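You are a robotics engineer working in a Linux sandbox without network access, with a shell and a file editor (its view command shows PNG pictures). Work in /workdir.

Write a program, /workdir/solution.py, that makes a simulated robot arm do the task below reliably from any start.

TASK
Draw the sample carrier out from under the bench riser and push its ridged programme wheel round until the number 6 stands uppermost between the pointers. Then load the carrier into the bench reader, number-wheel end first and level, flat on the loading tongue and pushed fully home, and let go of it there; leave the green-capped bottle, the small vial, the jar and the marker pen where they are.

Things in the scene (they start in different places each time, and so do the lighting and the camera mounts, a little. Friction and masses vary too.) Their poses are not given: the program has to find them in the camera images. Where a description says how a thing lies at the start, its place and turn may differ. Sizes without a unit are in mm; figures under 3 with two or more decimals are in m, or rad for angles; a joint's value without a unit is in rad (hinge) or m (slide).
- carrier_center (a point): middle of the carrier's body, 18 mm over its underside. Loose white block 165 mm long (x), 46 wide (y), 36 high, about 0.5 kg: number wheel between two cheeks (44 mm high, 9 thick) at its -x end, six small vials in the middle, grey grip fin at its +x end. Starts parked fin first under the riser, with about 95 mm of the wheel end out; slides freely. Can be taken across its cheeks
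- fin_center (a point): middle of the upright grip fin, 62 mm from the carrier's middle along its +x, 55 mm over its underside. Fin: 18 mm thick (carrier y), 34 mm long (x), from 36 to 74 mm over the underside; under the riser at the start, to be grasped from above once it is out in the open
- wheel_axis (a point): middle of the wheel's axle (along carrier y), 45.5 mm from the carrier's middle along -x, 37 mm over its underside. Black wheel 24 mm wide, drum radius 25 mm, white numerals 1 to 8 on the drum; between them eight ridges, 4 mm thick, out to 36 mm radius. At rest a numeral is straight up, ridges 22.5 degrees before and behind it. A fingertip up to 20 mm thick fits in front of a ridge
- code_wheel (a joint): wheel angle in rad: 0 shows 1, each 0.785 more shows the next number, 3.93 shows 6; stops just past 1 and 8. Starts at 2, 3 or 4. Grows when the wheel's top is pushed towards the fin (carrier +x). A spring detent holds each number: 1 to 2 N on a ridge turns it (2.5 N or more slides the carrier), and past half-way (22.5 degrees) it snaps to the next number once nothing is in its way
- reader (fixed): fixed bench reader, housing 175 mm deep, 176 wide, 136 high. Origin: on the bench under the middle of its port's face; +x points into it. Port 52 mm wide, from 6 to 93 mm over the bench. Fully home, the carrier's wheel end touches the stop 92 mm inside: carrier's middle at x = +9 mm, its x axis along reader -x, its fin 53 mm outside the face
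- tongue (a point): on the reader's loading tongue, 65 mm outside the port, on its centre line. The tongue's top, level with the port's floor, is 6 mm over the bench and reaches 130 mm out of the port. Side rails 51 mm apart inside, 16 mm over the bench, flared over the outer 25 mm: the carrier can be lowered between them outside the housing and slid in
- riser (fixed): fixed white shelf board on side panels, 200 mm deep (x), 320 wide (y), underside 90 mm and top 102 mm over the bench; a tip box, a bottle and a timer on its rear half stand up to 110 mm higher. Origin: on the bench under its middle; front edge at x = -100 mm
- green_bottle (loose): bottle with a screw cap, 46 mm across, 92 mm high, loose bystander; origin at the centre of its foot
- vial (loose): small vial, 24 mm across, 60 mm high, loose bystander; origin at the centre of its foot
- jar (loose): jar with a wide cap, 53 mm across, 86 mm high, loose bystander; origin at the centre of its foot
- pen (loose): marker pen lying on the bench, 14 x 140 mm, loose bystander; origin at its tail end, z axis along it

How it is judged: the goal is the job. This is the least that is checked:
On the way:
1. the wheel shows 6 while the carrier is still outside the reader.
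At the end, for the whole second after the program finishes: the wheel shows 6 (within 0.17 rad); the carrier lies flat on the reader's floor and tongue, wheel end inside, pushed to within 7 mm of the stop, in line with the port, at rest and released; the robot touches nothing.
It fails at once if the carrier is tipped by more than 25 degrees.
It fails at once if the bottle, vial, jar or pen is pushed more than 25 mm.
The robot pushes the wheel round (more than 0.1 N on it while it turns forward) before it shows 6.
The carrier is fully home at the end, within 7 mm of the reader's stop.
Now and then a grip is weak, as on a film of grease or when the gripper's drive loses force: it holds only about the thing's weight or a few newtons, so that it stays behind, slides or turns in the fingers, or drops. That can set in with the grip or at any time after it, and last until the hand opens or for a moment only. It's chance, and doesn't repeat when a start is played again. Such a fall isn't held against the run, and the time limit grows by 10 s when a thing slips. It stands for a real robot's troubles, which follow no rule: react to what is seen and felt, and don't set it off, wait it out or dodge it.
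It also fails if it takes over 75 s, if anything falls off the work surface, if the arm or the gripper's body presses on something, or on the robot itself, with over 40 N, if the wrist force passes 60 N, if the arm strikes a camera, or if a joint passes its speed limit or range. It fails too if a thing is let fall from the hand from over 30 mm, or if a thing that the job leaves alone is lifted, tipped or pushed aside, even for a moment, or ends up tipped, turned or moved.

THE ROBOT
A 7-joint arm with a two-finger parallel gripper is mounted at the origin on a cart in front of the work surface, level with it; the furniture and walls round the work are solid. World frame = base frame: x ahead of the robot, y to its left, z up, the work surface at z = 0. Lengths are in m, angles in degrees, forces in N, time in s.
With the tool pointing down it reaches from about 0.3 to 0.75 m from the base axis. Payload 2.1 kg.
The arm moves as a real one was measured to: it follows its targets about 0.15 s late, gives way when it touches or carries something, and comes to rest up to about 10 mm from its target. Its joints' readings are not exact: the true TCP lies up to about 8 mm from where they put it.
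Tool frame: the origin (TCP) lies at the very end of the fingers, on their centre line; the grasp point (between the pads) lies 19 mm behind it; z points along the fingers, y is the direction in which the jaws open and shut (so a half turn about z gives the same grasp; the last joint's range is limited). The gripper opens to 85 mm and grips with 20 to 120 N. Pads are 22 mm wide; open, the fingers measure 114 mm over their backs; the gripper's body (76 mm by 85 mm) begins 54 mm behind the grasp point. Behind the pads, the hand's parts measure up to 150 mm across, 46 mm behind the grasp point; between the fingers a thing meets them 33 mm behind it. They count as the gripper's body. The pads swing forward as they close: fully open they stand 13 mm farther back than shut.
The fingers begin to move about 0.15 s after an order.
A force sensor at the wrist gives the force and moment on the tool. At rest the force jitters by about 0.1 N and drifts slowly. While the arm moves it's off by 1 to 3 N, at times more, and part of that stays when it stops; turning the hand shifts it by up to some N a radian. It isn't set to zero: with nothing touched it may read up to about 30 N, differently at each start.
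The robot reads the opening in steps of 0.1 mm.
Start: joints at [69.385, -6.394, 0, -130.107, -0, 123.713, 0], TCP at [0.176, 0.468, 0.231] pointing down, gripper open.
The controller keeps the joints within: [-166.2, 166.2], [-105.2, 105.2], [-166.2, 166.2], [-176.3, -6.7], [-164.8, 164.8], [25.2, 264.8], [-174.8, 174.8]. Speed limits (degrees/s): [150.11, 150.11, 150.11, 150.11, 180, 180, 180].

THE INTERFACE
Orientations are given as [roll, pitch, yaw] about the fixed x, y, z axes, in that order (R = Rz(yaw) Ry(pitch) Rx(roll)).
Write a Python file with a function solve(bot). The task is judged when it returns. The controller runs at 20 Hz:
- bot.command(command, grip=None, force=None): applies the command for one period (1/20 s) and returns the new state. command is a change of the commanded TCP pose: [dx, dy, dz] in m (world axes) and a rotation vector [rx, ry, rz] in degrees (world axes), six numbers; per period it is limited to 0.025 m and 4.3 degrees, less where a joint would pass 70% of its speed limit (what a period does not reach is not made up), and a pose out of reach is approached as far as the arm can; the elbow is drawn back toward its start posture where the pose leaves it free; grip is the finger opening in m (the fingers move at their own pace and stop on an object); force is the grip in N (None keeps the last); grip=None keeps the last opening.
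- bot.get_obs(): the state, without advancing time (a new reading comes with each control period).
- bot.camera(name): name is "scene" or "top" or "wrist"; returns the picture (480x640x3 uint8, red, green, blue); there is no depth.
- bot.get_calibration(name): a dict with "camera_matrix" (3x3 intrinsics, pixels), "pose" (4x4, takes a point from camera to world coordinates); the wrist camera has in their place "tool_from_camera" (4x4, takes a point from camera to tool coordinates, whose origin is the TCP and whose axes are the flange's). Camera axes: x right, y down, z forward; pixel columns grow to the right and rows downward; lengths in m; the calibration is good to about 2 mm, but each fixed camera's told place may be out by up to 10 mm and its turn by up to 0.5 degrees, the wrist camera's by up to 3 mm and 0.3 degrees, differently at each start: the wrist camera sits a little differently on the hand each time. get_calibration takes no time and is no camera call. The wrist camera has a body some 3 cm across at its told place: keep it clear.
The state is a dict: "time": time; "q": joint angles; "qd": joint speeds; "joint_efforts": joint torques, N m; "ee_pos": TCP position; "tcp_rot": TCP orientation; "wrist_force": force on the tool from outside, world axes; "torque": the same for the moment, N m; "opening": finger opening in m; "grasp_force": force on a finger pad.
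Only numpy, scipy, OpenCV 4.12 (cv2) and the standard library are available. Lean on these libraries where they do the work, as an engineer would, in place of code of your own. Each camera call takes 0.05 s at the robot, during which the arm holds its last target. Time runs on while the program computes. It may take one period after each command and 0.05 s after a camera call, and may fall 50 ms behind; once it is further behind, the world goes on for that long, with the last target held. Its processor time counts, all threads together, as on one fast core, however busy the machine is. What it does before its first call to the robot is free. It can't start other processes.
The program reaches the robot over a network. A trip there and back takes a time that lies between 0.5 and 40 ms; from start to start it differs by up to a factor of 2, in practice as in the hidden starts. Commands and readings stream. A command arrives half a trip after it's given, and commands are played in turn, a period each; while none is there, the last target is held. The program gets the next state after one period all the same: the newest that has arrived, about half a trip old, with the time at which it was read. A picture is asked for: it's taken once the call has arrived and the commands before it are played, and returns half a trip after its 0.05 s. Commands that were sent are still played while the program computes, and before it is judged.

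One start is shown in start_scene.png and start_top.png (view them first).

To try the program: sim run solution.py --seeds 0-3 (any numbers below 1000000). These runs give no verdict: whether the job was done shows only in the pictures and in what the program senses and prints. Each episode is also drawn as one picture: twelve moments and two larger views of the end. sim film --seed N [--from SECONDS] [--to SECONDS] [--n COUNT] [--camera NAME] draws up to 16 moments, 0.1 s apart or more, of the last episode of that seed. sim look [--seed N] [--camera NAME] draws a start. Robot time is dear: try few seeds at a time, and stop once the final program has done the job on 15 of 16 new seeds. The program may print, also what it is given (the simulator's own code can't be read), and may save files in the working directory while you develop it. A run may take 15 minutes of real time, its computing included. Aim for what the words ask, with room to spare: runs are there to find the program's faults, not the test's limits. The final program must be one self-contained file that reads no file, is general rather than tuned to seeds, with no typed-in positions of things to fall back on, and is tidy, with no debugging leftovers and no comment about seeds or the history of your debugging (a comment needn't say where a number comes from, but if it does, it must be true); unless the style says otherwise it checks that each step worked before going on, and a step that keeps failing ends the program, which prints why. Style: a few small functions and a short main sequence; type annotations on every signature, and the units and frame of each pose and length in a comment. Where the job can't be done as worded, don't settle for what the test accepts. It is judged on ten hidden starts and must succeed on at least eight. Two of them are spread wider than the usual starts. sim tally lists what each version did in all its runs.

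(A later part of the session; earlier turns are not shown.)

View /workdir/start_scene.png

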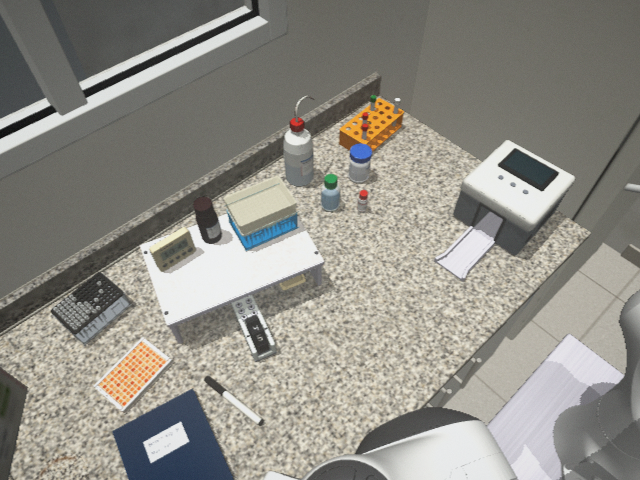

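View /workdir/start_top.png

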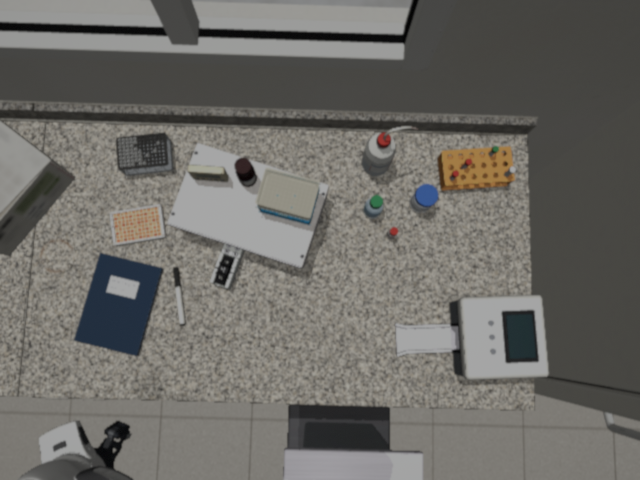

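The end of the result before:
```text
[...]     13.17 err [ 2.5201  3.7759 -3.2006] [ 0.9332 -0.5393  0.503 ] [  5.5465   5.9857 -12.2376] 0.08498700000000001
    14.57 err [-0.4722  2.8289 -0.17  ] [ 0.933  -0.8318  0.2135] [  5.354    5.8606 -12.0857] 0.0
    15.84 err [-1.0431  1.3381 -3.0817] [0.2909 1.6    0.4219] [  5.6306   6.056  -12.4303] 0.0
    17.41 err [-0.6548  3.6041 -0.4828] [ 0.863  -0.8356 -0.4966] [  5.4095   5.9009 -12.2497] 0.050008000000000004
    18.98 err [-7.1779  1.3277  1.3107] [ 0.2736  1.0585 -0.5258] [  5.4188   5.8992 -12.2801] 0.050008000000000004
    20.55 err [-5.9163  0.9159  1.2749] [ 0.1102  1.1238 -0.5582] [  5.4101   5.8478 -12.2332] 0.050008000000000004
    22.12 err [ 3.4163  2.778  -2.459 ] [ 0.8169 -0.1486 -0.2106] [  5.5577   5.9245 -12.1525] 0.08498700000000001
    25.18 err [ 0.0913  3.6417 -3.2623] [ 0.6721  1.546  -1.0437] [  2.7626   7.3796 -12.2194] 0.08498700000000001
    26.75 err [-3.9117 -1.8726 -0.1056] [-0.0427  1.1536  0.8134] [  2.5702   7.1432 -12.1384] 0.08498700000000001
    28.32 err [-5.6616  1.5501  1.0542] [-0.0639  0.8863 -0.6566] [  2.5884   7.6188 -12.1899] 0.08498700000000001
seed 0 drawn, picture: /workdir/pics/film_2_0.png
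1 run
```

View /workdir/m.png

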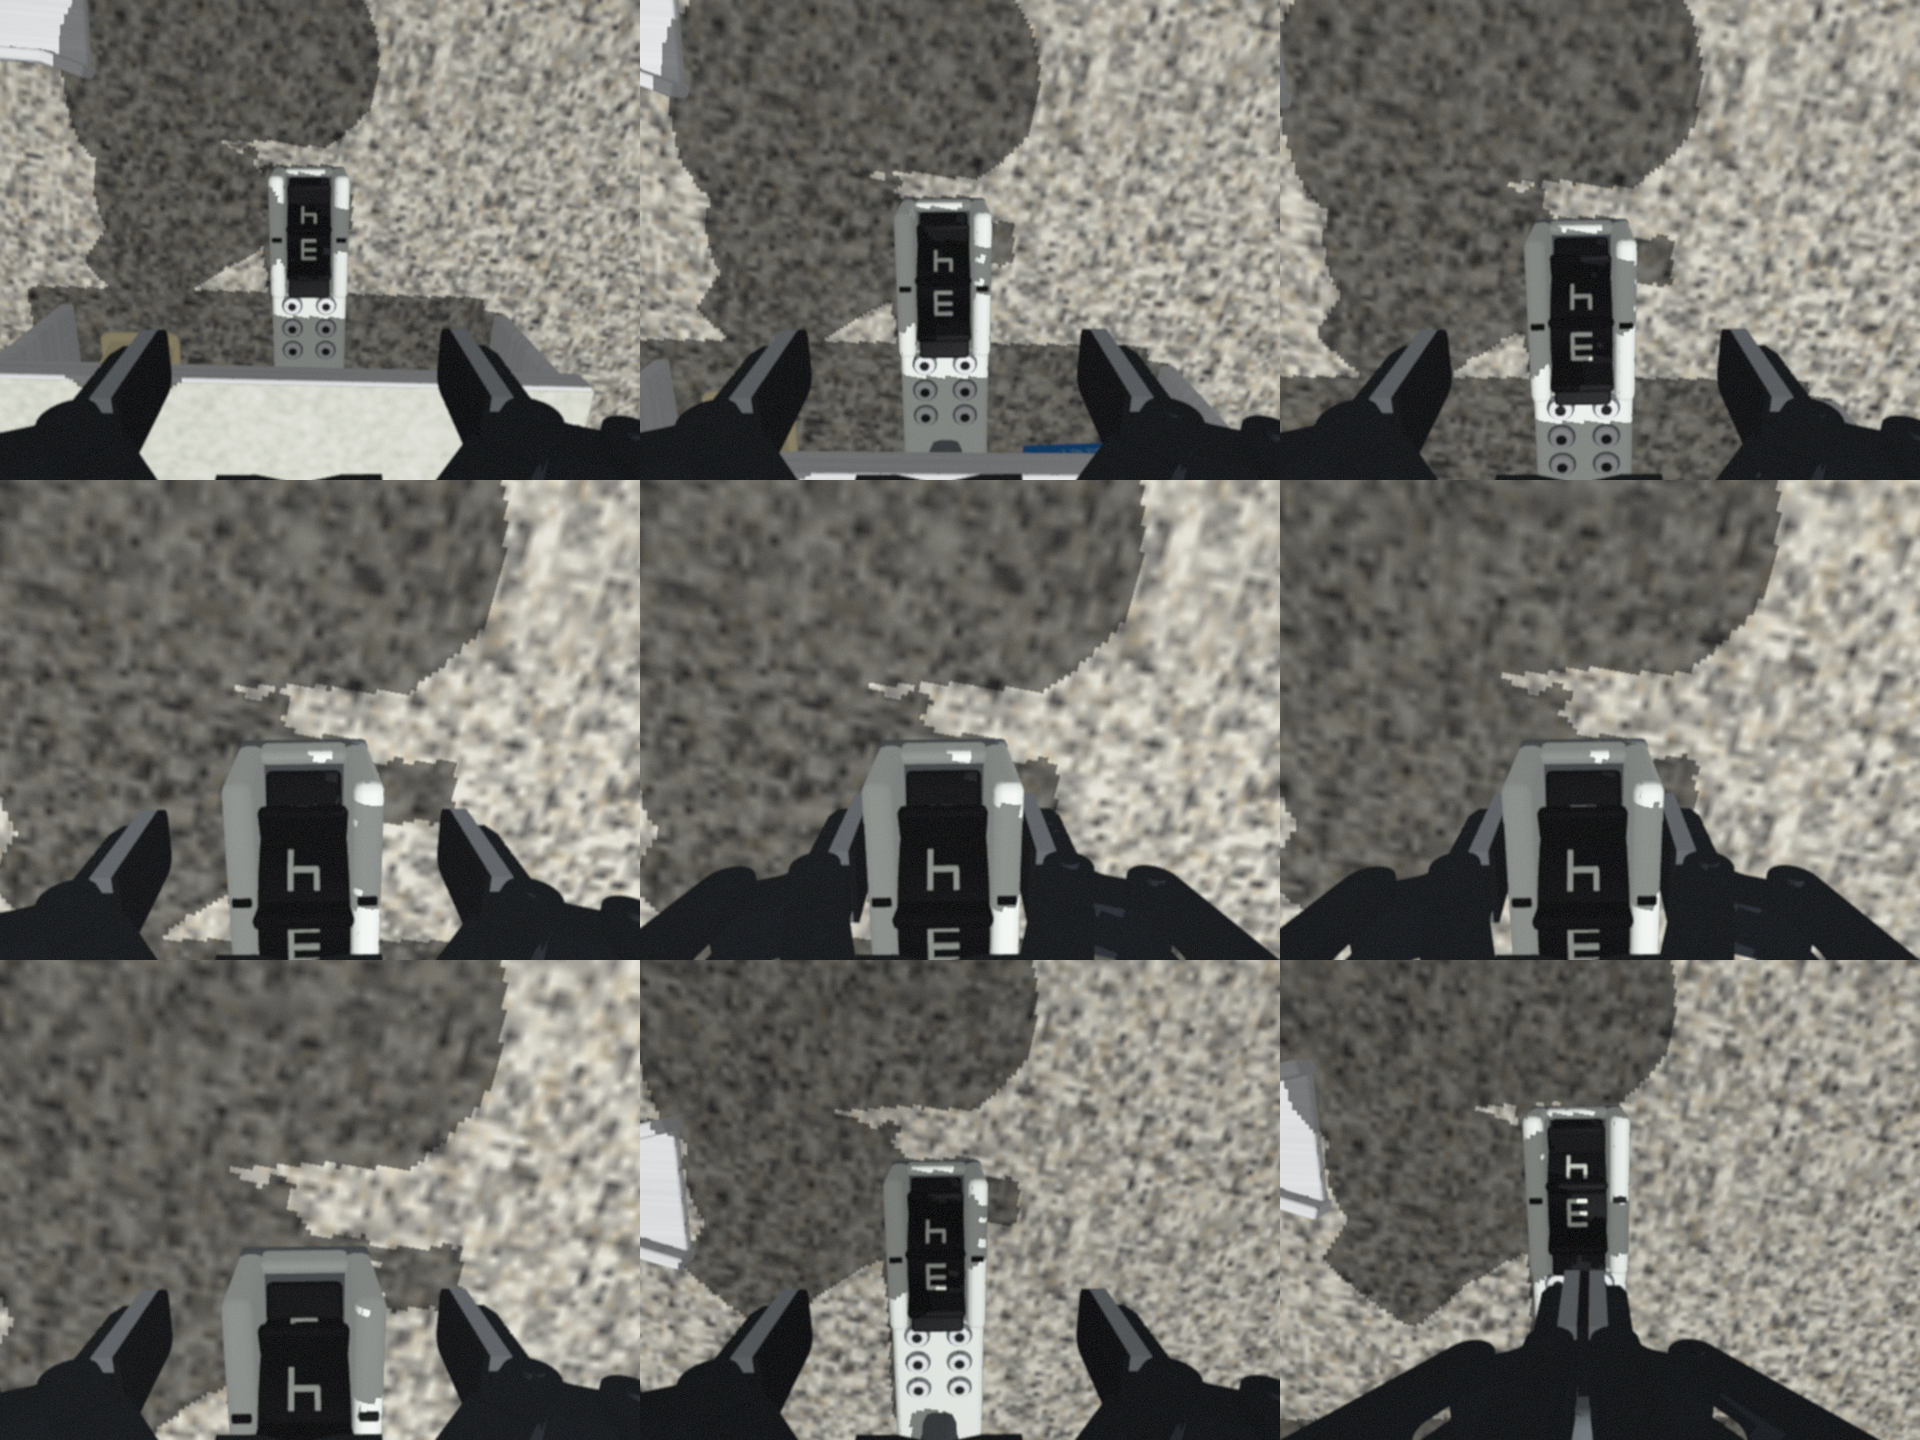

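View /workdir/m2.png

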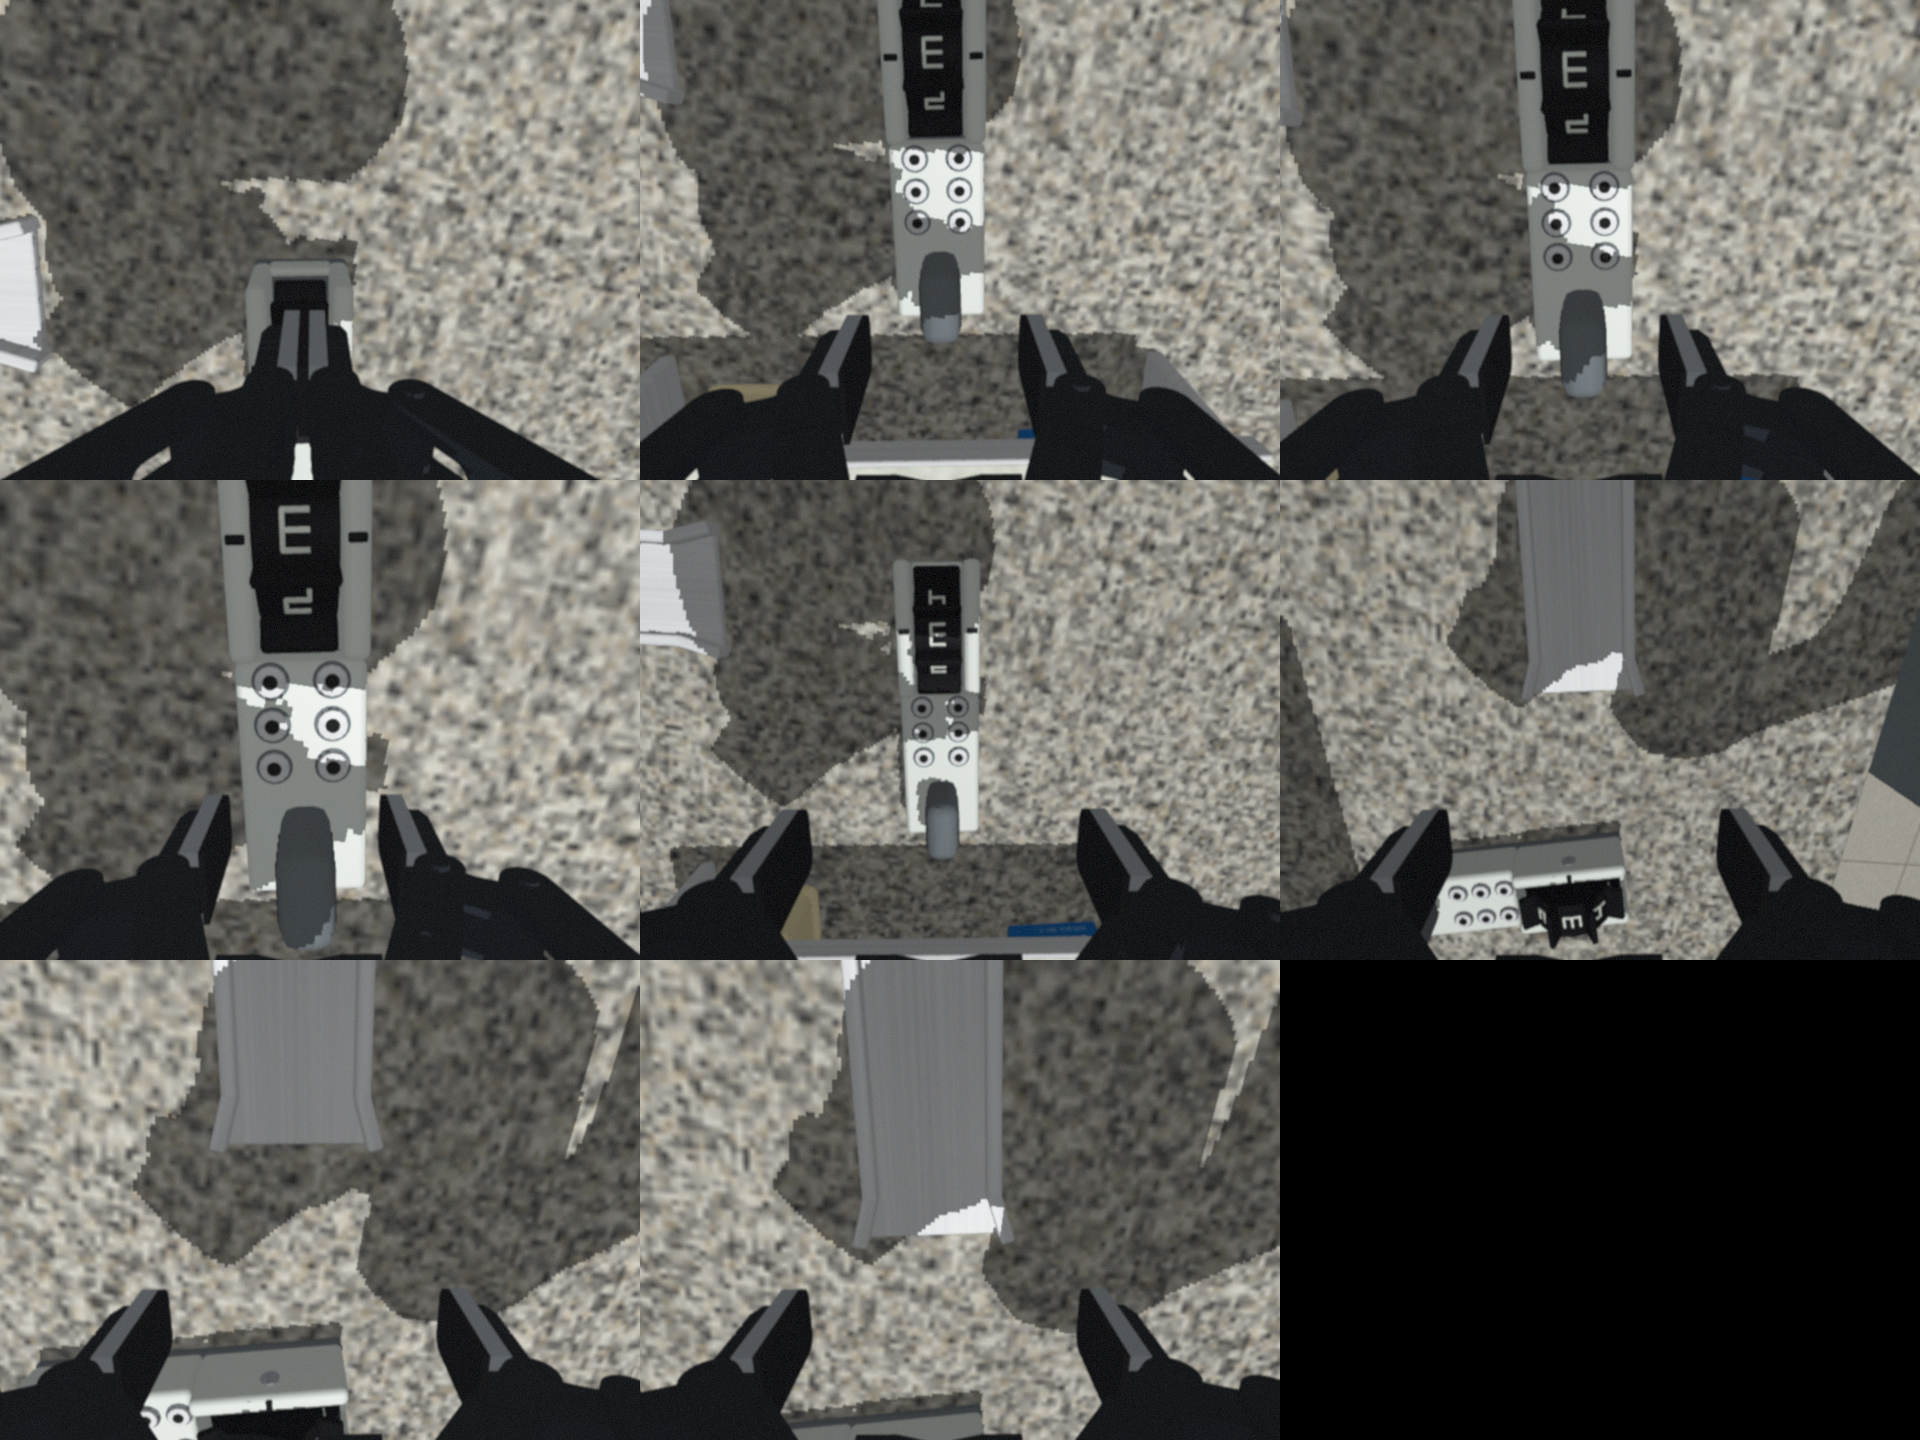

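```bash
cd /workdir; cat > dev/v1.py <<'E'
import pickle,cv2,numpy as np
from scipy.spatial.transform import Rotation as Rot
np.set_printoptions(precision=2,suppress=True,linewidth=220)
log,p=pickle.load(open('data/p1.pkl','rb'))
for c,e,o in log[::3]:
    if 2<o['time']<20: print(round(o['time'],2),c*1e3,(o['ee_pos']-c)*1e3,(Rot.from_euler('xyz',o['tcp_rot'],degrees=True)*Rot.from_euler('xyz',e,degrees=True).inv()).as_rotvec(degrees=True),o['wrist_force'],round(o['opening'],4),round(o['grasp_force'],1))
w=[x for x in p if x[0]=='wrist']
def z(i,x,y,W,H,s): return cv2.resize(w[i][1][y:y+H,x:x+W,::-1],None,fx=s,fy=s,interpolation=cv2.INTER_CUBIC)
g=lambda a:(255*(a/255.)**.6).astype('u1')
cv2.imwrite('m.png',g(np.hstack([z(12,200,0,200,480,3),z(13,230,60,150,360,4),z(7,220,160,150,320,4.5)[:,:600]])))
E
python3 dev/v1.py
```

View /workdir/m.png

View /workdir/pics/film_2_0.png

```text
2.14 [548.04 167.88 163.8 ] [-28.78   9.94   6.73] [-0.74 -0.15  4.68] [  4.81   6.66 -12.08] 0.0854 0.0
2.29 [561.86 156.76 161.3 ] [-21.2    5.59   4.74] [-0.71 -0.31  3.77] [  6.18   6.28 -11.97] 0.0854 0.0
2.44 [568.53 151.37 160.08] [-11.73  -0.42   2.49] [-0.72 -0.53  2.68] [  5.75   6.24 -12.94] 0.0854 0.0
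2.59 [569. 151. 160.] [-3.02 -5.22  0.38] [-0.75 -0.68  1.59] [  5.57   5.46 -12.32] 0.0854 0.0
2.74 [569. 151. 160.] [-1.18 -3.56 -0.35] [-0.64 -0.69  1.24] [  5.57   6.22 -12.78] 0.0854 0.0
2.89 [569. 151. 160.] [-1.28 -1.51 -0.42] [-0.44 -0.65  1.11] [  5.37   5.78 -12.23] 0.0854 0.0
3.11 [568.96 150.99 159.64] [-1.05 -1.34 -0.39] [-0.18 -0.57  0.95] [  5.64   6.07 -12.27] 0.0854 0.0
3.26 [568.49 150.91 154.8 ] [-0.64 -0.9   4.2 ] [-0.06 -0.52  0.9 ] [  5.56   5.86 -12.18] 0.0854 0.0
3.41 [567.61 150.76 145.91] [-0.49 -0.15 11.29] [ 0.02 -0.31  0.87] [  5.09   5.78 -11.59] 0.0854 0.0
3.56 [566.54 150.57 135.  ] [-2.35 -0.76 14.36] [-0.15  0.46  0.85] [  5.81   5.27 -12.25] 0.0854 0.0
3.71 [565.46 150.38 124.09] [-4.08 -1.41 13.63] [-0.37  1.1   0.85] [  5.37   5.47 -12.19] 0.0854 0.0
3.86 [564.59 150.22 115.2 ] [-4.21 -1.6  10.73] [-0.47  1.22  0.86] [  5.56   5.97 -12.45] 0.0854 0.0
4.01 [564.11 150.14 110.36] [-4.39 -1.61  6.18] [-0.48  1.22  0.86] [  5.35   6.35 -12.52] 0.0854 0.0
4.16 [564.08 150.13 110.  ] [-4.5  -1.41  1.4 ] [-0.4   1.18  0.83] [  5.45   5.41 -12.7 ] 0.0854 0.0
4.31 [564.08 150.13 110.  ] [-4.18 -0.89  0.74] [-0.25  1.12  0.77] [  5.51   5.94 -12.54] 0.0854 0.0
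4.46 [564.08 150.13 110.  ] [-4.1  -0.52  0.56] [-0.11  1.13  0.71] [  5.51   5.98 -12.43] 0.0854 0.0
4.67 [564.   150.12 109.56] [-4.1   0.12  0.78] [0.08 1.17 0.62] [  5.35   5.82 -12.35] 0.0854 0.0
4.83 [563.1  149.96 104.05] [-3.29  0.52  6.13] [0.17 1.2  0.58] [  5.45   5.89 -12.27] 0.0854 0.0
4.97 [561.61 149.7   95.  ] [-3.05  0.78 12.62] [0.25 1.25 0.54] [  5.54   5.68 -11.81] 0.0854 0.0
5.12 [560.13 149.44  85.95] [-3.97  0.52 12.79] [0.23 1.34 0.53] [  4.52   5.81 -12.48] 0.0854 0.0
5.28 [559.22 149.28  80.44] [-4.66  0.27  7.54] [0.17 1.38 0.52] [  5.38   5.45 -12.59] 0.0854 0.0
5.42 [559.15 149.26  80.  ] [-4.96  0.41  1.19] [0.18 1.34 0.51] [  5.23   5.97 -12.79] 0.0854 0.0
5.58 [559.15 149.26  80.  ] [-4.42  0.56  0.34] [0.23 1.24 0.49] [  5.43   5.93 -12.39] 0.0854 0.0
5.72 [559.15 149.26  80.  ] [-4.22  0.54  0.33] [0.24 1.21 0.48] [  5.44   5.84 -12.22] 0.0854 0.0
5.95 [559.15 149.26  79.56] [-4.2   0.59  0.66] [0.24 1.21 0.49] [  5.5    5.9  -12.22] 0.0854 0.0
6.1 [559.15 149.26  73.76] [-4.23  0.57  6.38] [0.24 1.22 0.48] [  5.49   6.04 -12.17] 0.0854 0.0
6.25 [559.15 149.26  63.1 ] [-4.87  0.46 14.77] [0.25 1.24 0.48] [  5.12   5.76 -11.53] 0.0854 0.0
6.4 [559.15 149.26  50.  ] [-6.05 -0.09 18.03] [0.2  1.3  0.47] [  5.2    5.91 -12.26] 0.0854 0.0
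6.55 [559.15 149.26  36.91] [-6.51 -0.48 16.6 ] [0.09 1.35 0.47] [  4.69   5.32 -12.42] 0.0854 0.0
6.7 [559.15 149.26  26.24] [-6.61 -0.74 13.01] [0.   1.33 0.49] [  6.32   5.85 -11.92] 0.0854 0.0
6.85 [559.15 149.26  20.44] [-6.77 -0.91  7.53] [-0.03  1.28  0.49] [  5.94   5.83 -12.11] 0.0854 0.0
7.0 [559.15 149.26  20.  ] [-6.71 -0.87  1.58] [-0.    1.2   0.48] [  5.35   6.01 -12.54] 0.0854 0.0
7.15 [559.15 149.26  20.  ] [-6.26 -0.62  0.79] [0.05 1.11 0.47] [  5.48   6.08 -12.11] 0.0854 0.0
7.3 [559.15 149.26  20.  ] [-5.97 -0.55  0.92] [0.06 1.06 0.47] [  5.42   6.   -12.25] 0.0854 0.0
7.52 [559.15 149.26  20.  ] [-5.99 -0.55  0.86] [0.06 1.07 0.47] [  5.45   5.95 -12.27] 0.0854 0.0
7.67 [559.15 149.26  20.  ] [-5.98 -0.55  0.85] [0.06 1.07 0.47] [  5.47   6.   -12.45] 0.0819 0.0
7.82 [559.15 149.26  20.  ] [-5.98 -0.56  0.83] [0.06 1.07 0.46] [  5.48   6.09 -12.26] 0.0614 0.0
7.97 [559.15 149.26  20.  ] [-5.43 -0.19  1.71] [0.07 0.98 0.48] [  4.96   5.92 -14.72] 0.045 62.6
8.12 [559.15 149.26  20.  ] [-5.67 -0.21  1.11] [0.04 1.02 0.48] [ 3.02  5.65 -8.3 ] 0.0451 63.5
8.27 [559.15 149.26  20.  ] [-5.66 -0.24  1.07] [0.04 1.02 0.47] [ 2.65  5.64 -7.38] 0.0451 63.6
8.42 [559.15 149.26  20.  ] [-5.65 -0.25  1.07] [0.03 1.02 0.48] [ 2.23  5.46 -6.61] 0.0451 63.7
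8.63 [557.65 149.    20.  ] [-4.11  0.08  1.11] [0.04 1.02 0.48] [ 1.65  5.27 -5.76] 0.0451 63.8
8.78 [550.4  147.72  20.  ] [3.13 1.32 1.09] [0.03 1.02 0.47] [ 1.76  5.14 -5.46] 0.0451 63.9
8.93 [538.42 145.61  20.  ] [14.79  3.42  0.92] [0.04 0.94 0.47] [ 7.99  6.43 -7.42] 0.0451 63.6
9.08 [523.14 142.91  20.  ] [28.94  5.99  0.93] [0.2  0.18 0.43] [12.95  6.99 -6.6 ] 0.0451 63.7
9.23 [505.96 139.88  20.  ] [35.9   7.45  0.9 ] [ 0.28 -0.07  0.4 ] [13.32  7.54 -6.75] 0.0451 63.7
9.38 [488.32 136.77  20.  ] [36.15  7.71  0.69] [0.29 0.07 0.41] [12.69  7.13 -6.25] 0.0451 63.7
9.53 [471.61 133.83  20.  ] [33.84  7.32  0.5 ] [0.29 0.22 0.43] [12.6   7.44 -7.25] 0.0451 63.7
9.68 [457.27 131.3   20.  ] [30.08  6.57  0.34] [0.29 0.32 0.44] [12.35  7.12 -6.9 ] 0.0451 63.6
9.83 [446.72 129.44  20.  ] [24.75  5.43  0.22] [0.29 0.37 0.44] [11.53  7.5  -7.51] 0.0451 63.6
9.98 [441.36 128.49  20.  ] [17.52  4.01  0.09] [0.29 0.43 0.44] [10.31  7.6  -8.74] 0.045 63.5
10.13 [440.97 128.43  20.  ] [10.18  2.49  0.06] [0.28 0.47 0.42] [10.63  7.29 -9.77] 0.045 63.5
10.28 [440.97 128.43  20.  ] [8.   2.04 0.08] [0.28 0.46 0.41] [10.55  7.07 -9.54] 0.045 63.4
10.43 [440.97 128.43  20.  ] [8.03 2.02 0.07] [0.28 0.45 0.41] [10.48  6.96 -9.42] 0.045 63.4
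10.65 [440.97 128.43  20.  ] [7.99 2.   0.04] [0.27 0.46 0.41] [10.55  6.99 -9.38] 0.045 63.4
10.8 [440.97 128.43  20.  ] [ 7.25  1.82 -0.36] [0.25 0.53 0.4 ] [  6.15   5.52 -11.23] 0.0485 0.0
10.95 [440.97 128.43  20.  ] [-0.07  0.16 -4.18] [0.07 1.21 0.39] [  5.4    5.6  -12.75] 0.0701 0.0
11.1 [440.97 128.43  20.  ] [-0.86  0.11 -4.54] [0.05 1.28 0.39] [  5.58   5.82 -12.3 ] 0.085 0.0
11.25 [440.97 128.43  20.  ] [-0.86  0.08 -4.53] [0.05 1.28 0.38] [  5.57   5.92 -12.38] 0.085 0.0
11.4 [440.97 128.43  20.  ] [-0.89  0.07 -4.56] [0.05 1.28 0.38] [  5.51   5.89 -12.29] 0.085 0.0
11.55 [440.97 128.43  20.  ] [-0.86  0.12 -4.53] [0.05 1.28 0.38] [  5.63   6.02 -12.35] 0.085 0.0
11.77 [441.25 128.47  22.24] [-1.12  0.13 -6.74] [0.04 1.27 0.38] [  5.56   5.88 -12.39] 0.085 0.0
11.92 [442.51 128.7   32.5 ] [ -1.76   0.12 -16.02] [0.07 1.16 0.39] [  5.81   5.78 -12.62] 0.085 0.0
12.07 [444.44 129.04  48.16] [  1.12   1.26 -24.3 ] [0.34 0.28 0.4 ] [  5.44   5.83 -13.15] 0.085 0.0
12.22 [446.64 129.42  65.98] [  3.92   2.73 -27.43] [ 0.65 -0.6   0.42] [  5.55   5.49 -12.36] 0.085 0.0
12.37 [448.7  129.79  82.72] [  4.05   3.67 -24.91] [ 0.82 -0.81  0.46] [  5.48   6.36 -12.99] 0.085 0.0
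12.52 [450.22 130.06  95.14] [  3.97   4.42 -18.27] [ 0.94 -0.85  0.49] [  5.32   6.83 -12.13] 0.085 0.0
12.67 [450.82 130.16 100.  ] [ 3.82  4.5  -9.21] [ 0.99 -0.8   0.51] [  5.06   5.72 -11.97] 0.085 0.0
12.82 [450.82 130.16 100.  ] [ 3.34  4.14 -3.18] [ 0.98 -0.7   0.51] [  5.37   5.89 -11.99] 0.085 0.0
12.97 [450.82 130.16 100.  ] [ 2.66  3.86 -3.12] [ 0.94 -0.57  0.5 ] [  5.55   5.81 -12.25] 0.085 0.0
13.12 [450.82 130.16 100.  ] [ 2.56  3.83 -3.14] [ 0.94 -0.55  0.51] [  5.59   5.91 -12.29] 0.085 0.0
13.47 [452.46 130.45 100.  ] [ 0.9   3.47 -3.18] [ 0.93 -0.54  0.5 ] [  5.49   5.84 -12.32] 0.085 0.0
13.62 [459.44 131.68 100.  ] [-5.76  2.21 -2.98] [ 0.94 -0.57  0.49] [  5.08   5.86 -12.72] 0.075 0.0
13.78 [468.74 133.32 100.  ] [-10.95   1.15   0.01] [ 1.03 -0.91  0.44] [  5.02   5.69 -11.91] 0.0536 0.0
13.93 [476.88 134.76 100.  ] [-11.26   0.94   3.36] [ 1.09 -1.2   0.35] [  4.94   5.43 -11.8 ] 0.0303 0.0
14.07 [480.37 135.37 100.  ] [-6.41  1.72  3.07] [ 1.06 -1.2   0.26] [  5.65   6.24 -11.53] 0.0068 0.0
14.22 [480.37 135.37 100.  ] [-1.32  2.64  0.91] [ 0.99 -1.01  0.22] [  5.75   6.15 -12.31] 0.0 0.0
14.38 [480.37 135.37 100.  ] [-0.48  2.82 -0.29] [ 0.94 -0.86  0.21] [  5.4    5.86 -12.25] 0.0 0.0
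14.53 [480.37 135.37 100.  ] [-0.47  2.82 -0.19] [ 0.93 -0.84  0.21] [  5.32   5.88 -12.07] 0.0 0.0
14.74 [477.64 134.89  99.17] [2.26 3.32 0.68] [ 0.93 -0.83  0.22] [  5.32   5.85 -12.24] 0.0 0.0
14.89 [466.01 132.84  95.63] [13.03  5.11  3.78] [ 0.89 -0.68  0.21] [  5.64   5.75 -11.83] 0.0 0.0
15.04 [450.51 130.11  90.9 ] [20.18  5.78  2.49] [0.65 0.19 0.25] [  5.36   5.82 -11.9 ] 0.0 0.0
15.19 [436.94 127.71  86.77] [16.89  4.77 -2.79] [0.24 1.69 0.38] [  6.2    6.24 -12.41] 0.0 0.0
15.34 [431.13 126.69  85.  ] [ 7.9   3.1  -5.17] [0.13 2.14 0.42] [  4.85   5.8  -13.08] 0.0 0.0
15.49 [431.13 126.69  85.  ] [-0.32  1.46 -5.06] [0.2  1.93 0.42] [  4.74   5.8  -12.21] 0.0 0.0
15.64 [431.13 126.69  85.  ] [-1.23  1.27 -3.3 ] [0.28 1.65 0.42] [  5.72   5.7  -12.26] 0.0 0.0
15.79 [431.13 126.69  85.  ] [-0.98  1.35 -3.04] [0.29 1.59 0.42] [  5.71   6.01 -12.44] 0.0 0.0
16.01 [434.63 127.31  85.98] [-4.48  0.71 -4.02] [0.29 1.59 0.42] [  5.62   6.04 -12.37] 0.0 0.0
16.16 [450.67 130.14  90.47] [-19.25  -1.77  -7.9 ] [0.34 1.41 0.42] [  4.85   5.75 -12.91] 0.0108 0.0
16.31 [475.15 134.45  97.32] [-31.13  -2.61  -6.48] [0.71 0.14 0.4 ] [  4.63   5.17 -12.36] 0.0333 0.0
16.46 [503.01 139.36 105.12] [-34.13  -2.3   -1.77] [ 1.16 -1.54  0.23] [  4.24   5.39 -11.35] 0.05 0.0
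16.61 [529.18 143.98 112.44] [-32.91  -2.09  -0.63] [ 1.25 -1.93 -0.04] [  5.35   5.68 -11.98] 0.05 0.0
16.76 [548.6  147.4  117.87] [-25.26  -0.69  -0.61] [ 1.2  -1.88 -0.28] [  5.44   6.36 -11.88] 0.05 0.0
16.91 [556.2  148.74 120.  ] [-11.62   1.77   0.58] [ 1.12 -1.63 -0.44] [  6.48   5.91 -12.16] 0.05 0.0
17.06 [556.2  148.74 120.  ] [-1.19  3.6   0.95] [ 1.   -1.23 -0.52] [  6.25   5.68 -11.69] 0.05 0.0
17.21 [556.2  148.74 120.  ] [-0.37  3.74 -0.44] [ 0.9  -0.9  -0.51] [  5.56   5.84 -12.47] 0.05 0.0
17.36 [556.2  148.74 120.  ] [-0.64  3.63 -0.48] [ 0.87 -0.84 -0.5 ] [  5.26   5.78 -12.21] 0.05 0.0
17.58 [556.2  148.74 119.16] [-0.68  3.6   0.35] [ 0.86 -0.83 -0.49] [  5.31   5.86 -12.21] 0.05 0.0
17.73 [556.2  148.74 115.31] [-0.72  3.6   4.16] [ 0.86 -0.82 -0.49] [  5.32   5.9  -12.17] 0.05 0.0
17.88 [556.2  148.74 109.44] [-1.45  3.38  7.97] [ 0.8  -0.63 -0.49] [  5.61   6.15 -11.93] 0.05 0.0
18.03 [556.2  148.74 102.76] [-3.54  2.74  8.9 ] [ 0.64 -0.08 -0.5 ] [  5.21   5.92 -11.98] 0.05 0.0
18.18 [556.2  148.74  96.48] [-6.21  1.96  8.12] [ 0.44  0.6  -0.5 ] [  5.16   5.4  -12.62] 0.05 0.0
18.33 [556.2  148.74  91.82] [-7.84  1.37  6.69] [ 0.3   1.05 -0.51] [  5.6    5.75 -11.87] 0.05 0.0
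18.48 [556.2  148.74  90.  ] [-7.75  1.26  3.78] [ 0.27  1.12 -0.52] [  5.46   5.69 -12.54] 0.05 0.0
18.63 [556.2  148.74  90.  ] [-7.5   1.31  1.28] [ 0.26  1.11 -0.52] [  5.41   6.03 -12.58] 0.05 0.0
18.78 [556.2  148.74  90.  ] [-7.26  1.35  1.27] [ 0.27  1.07 -0.52] [  5.43   6.04 -12.13] 0.05 0.0
18.93 [556.2  148.74  90.  ] [-7.22  1.35  1.28] [ 0.27  1.06 -0.52] [  5.4    5.93 -12.27] 0.05 0.0
19.15 [556.2  148.74  88.88] [-7.2   1.32  2.41] [ 0.27  1.06 -0.52] [  5.47   5.91 -12.21] 0.05 0.0
19.3 [556.2  148.74  83.75] [-7.21  1.28  7.35] [ 0.26  1.07 -0.52] [  5.19   5.92 -11.98] 0.05 0.0
19.45 [556.2  148.74  75.92] [-7.18  1.23 11.97] [ 0.24  1.11 -0.53] [  5.13   6.22 -11.76] 0.05 0.0
19.6 [556.2  148.74  67.01] [-7.14  1.1  12.69] [ 0.19  1.21 -0.53] [  5.76   6.18 -12.45] 0.05 0.0
19.75 [556.2  148.74  58.64] [-6.93  0.99 11.07] [ 0.14  1.26 -0.54] [  5.05   5.74 -12.07] 0.05 0.0
19.9 [556.2  148.74  52.43] [-6.69  0.86  8.37] [ 0.11  1.26 -0.55] [  4.78   5.65 -12.26] 0.05 0.0
```

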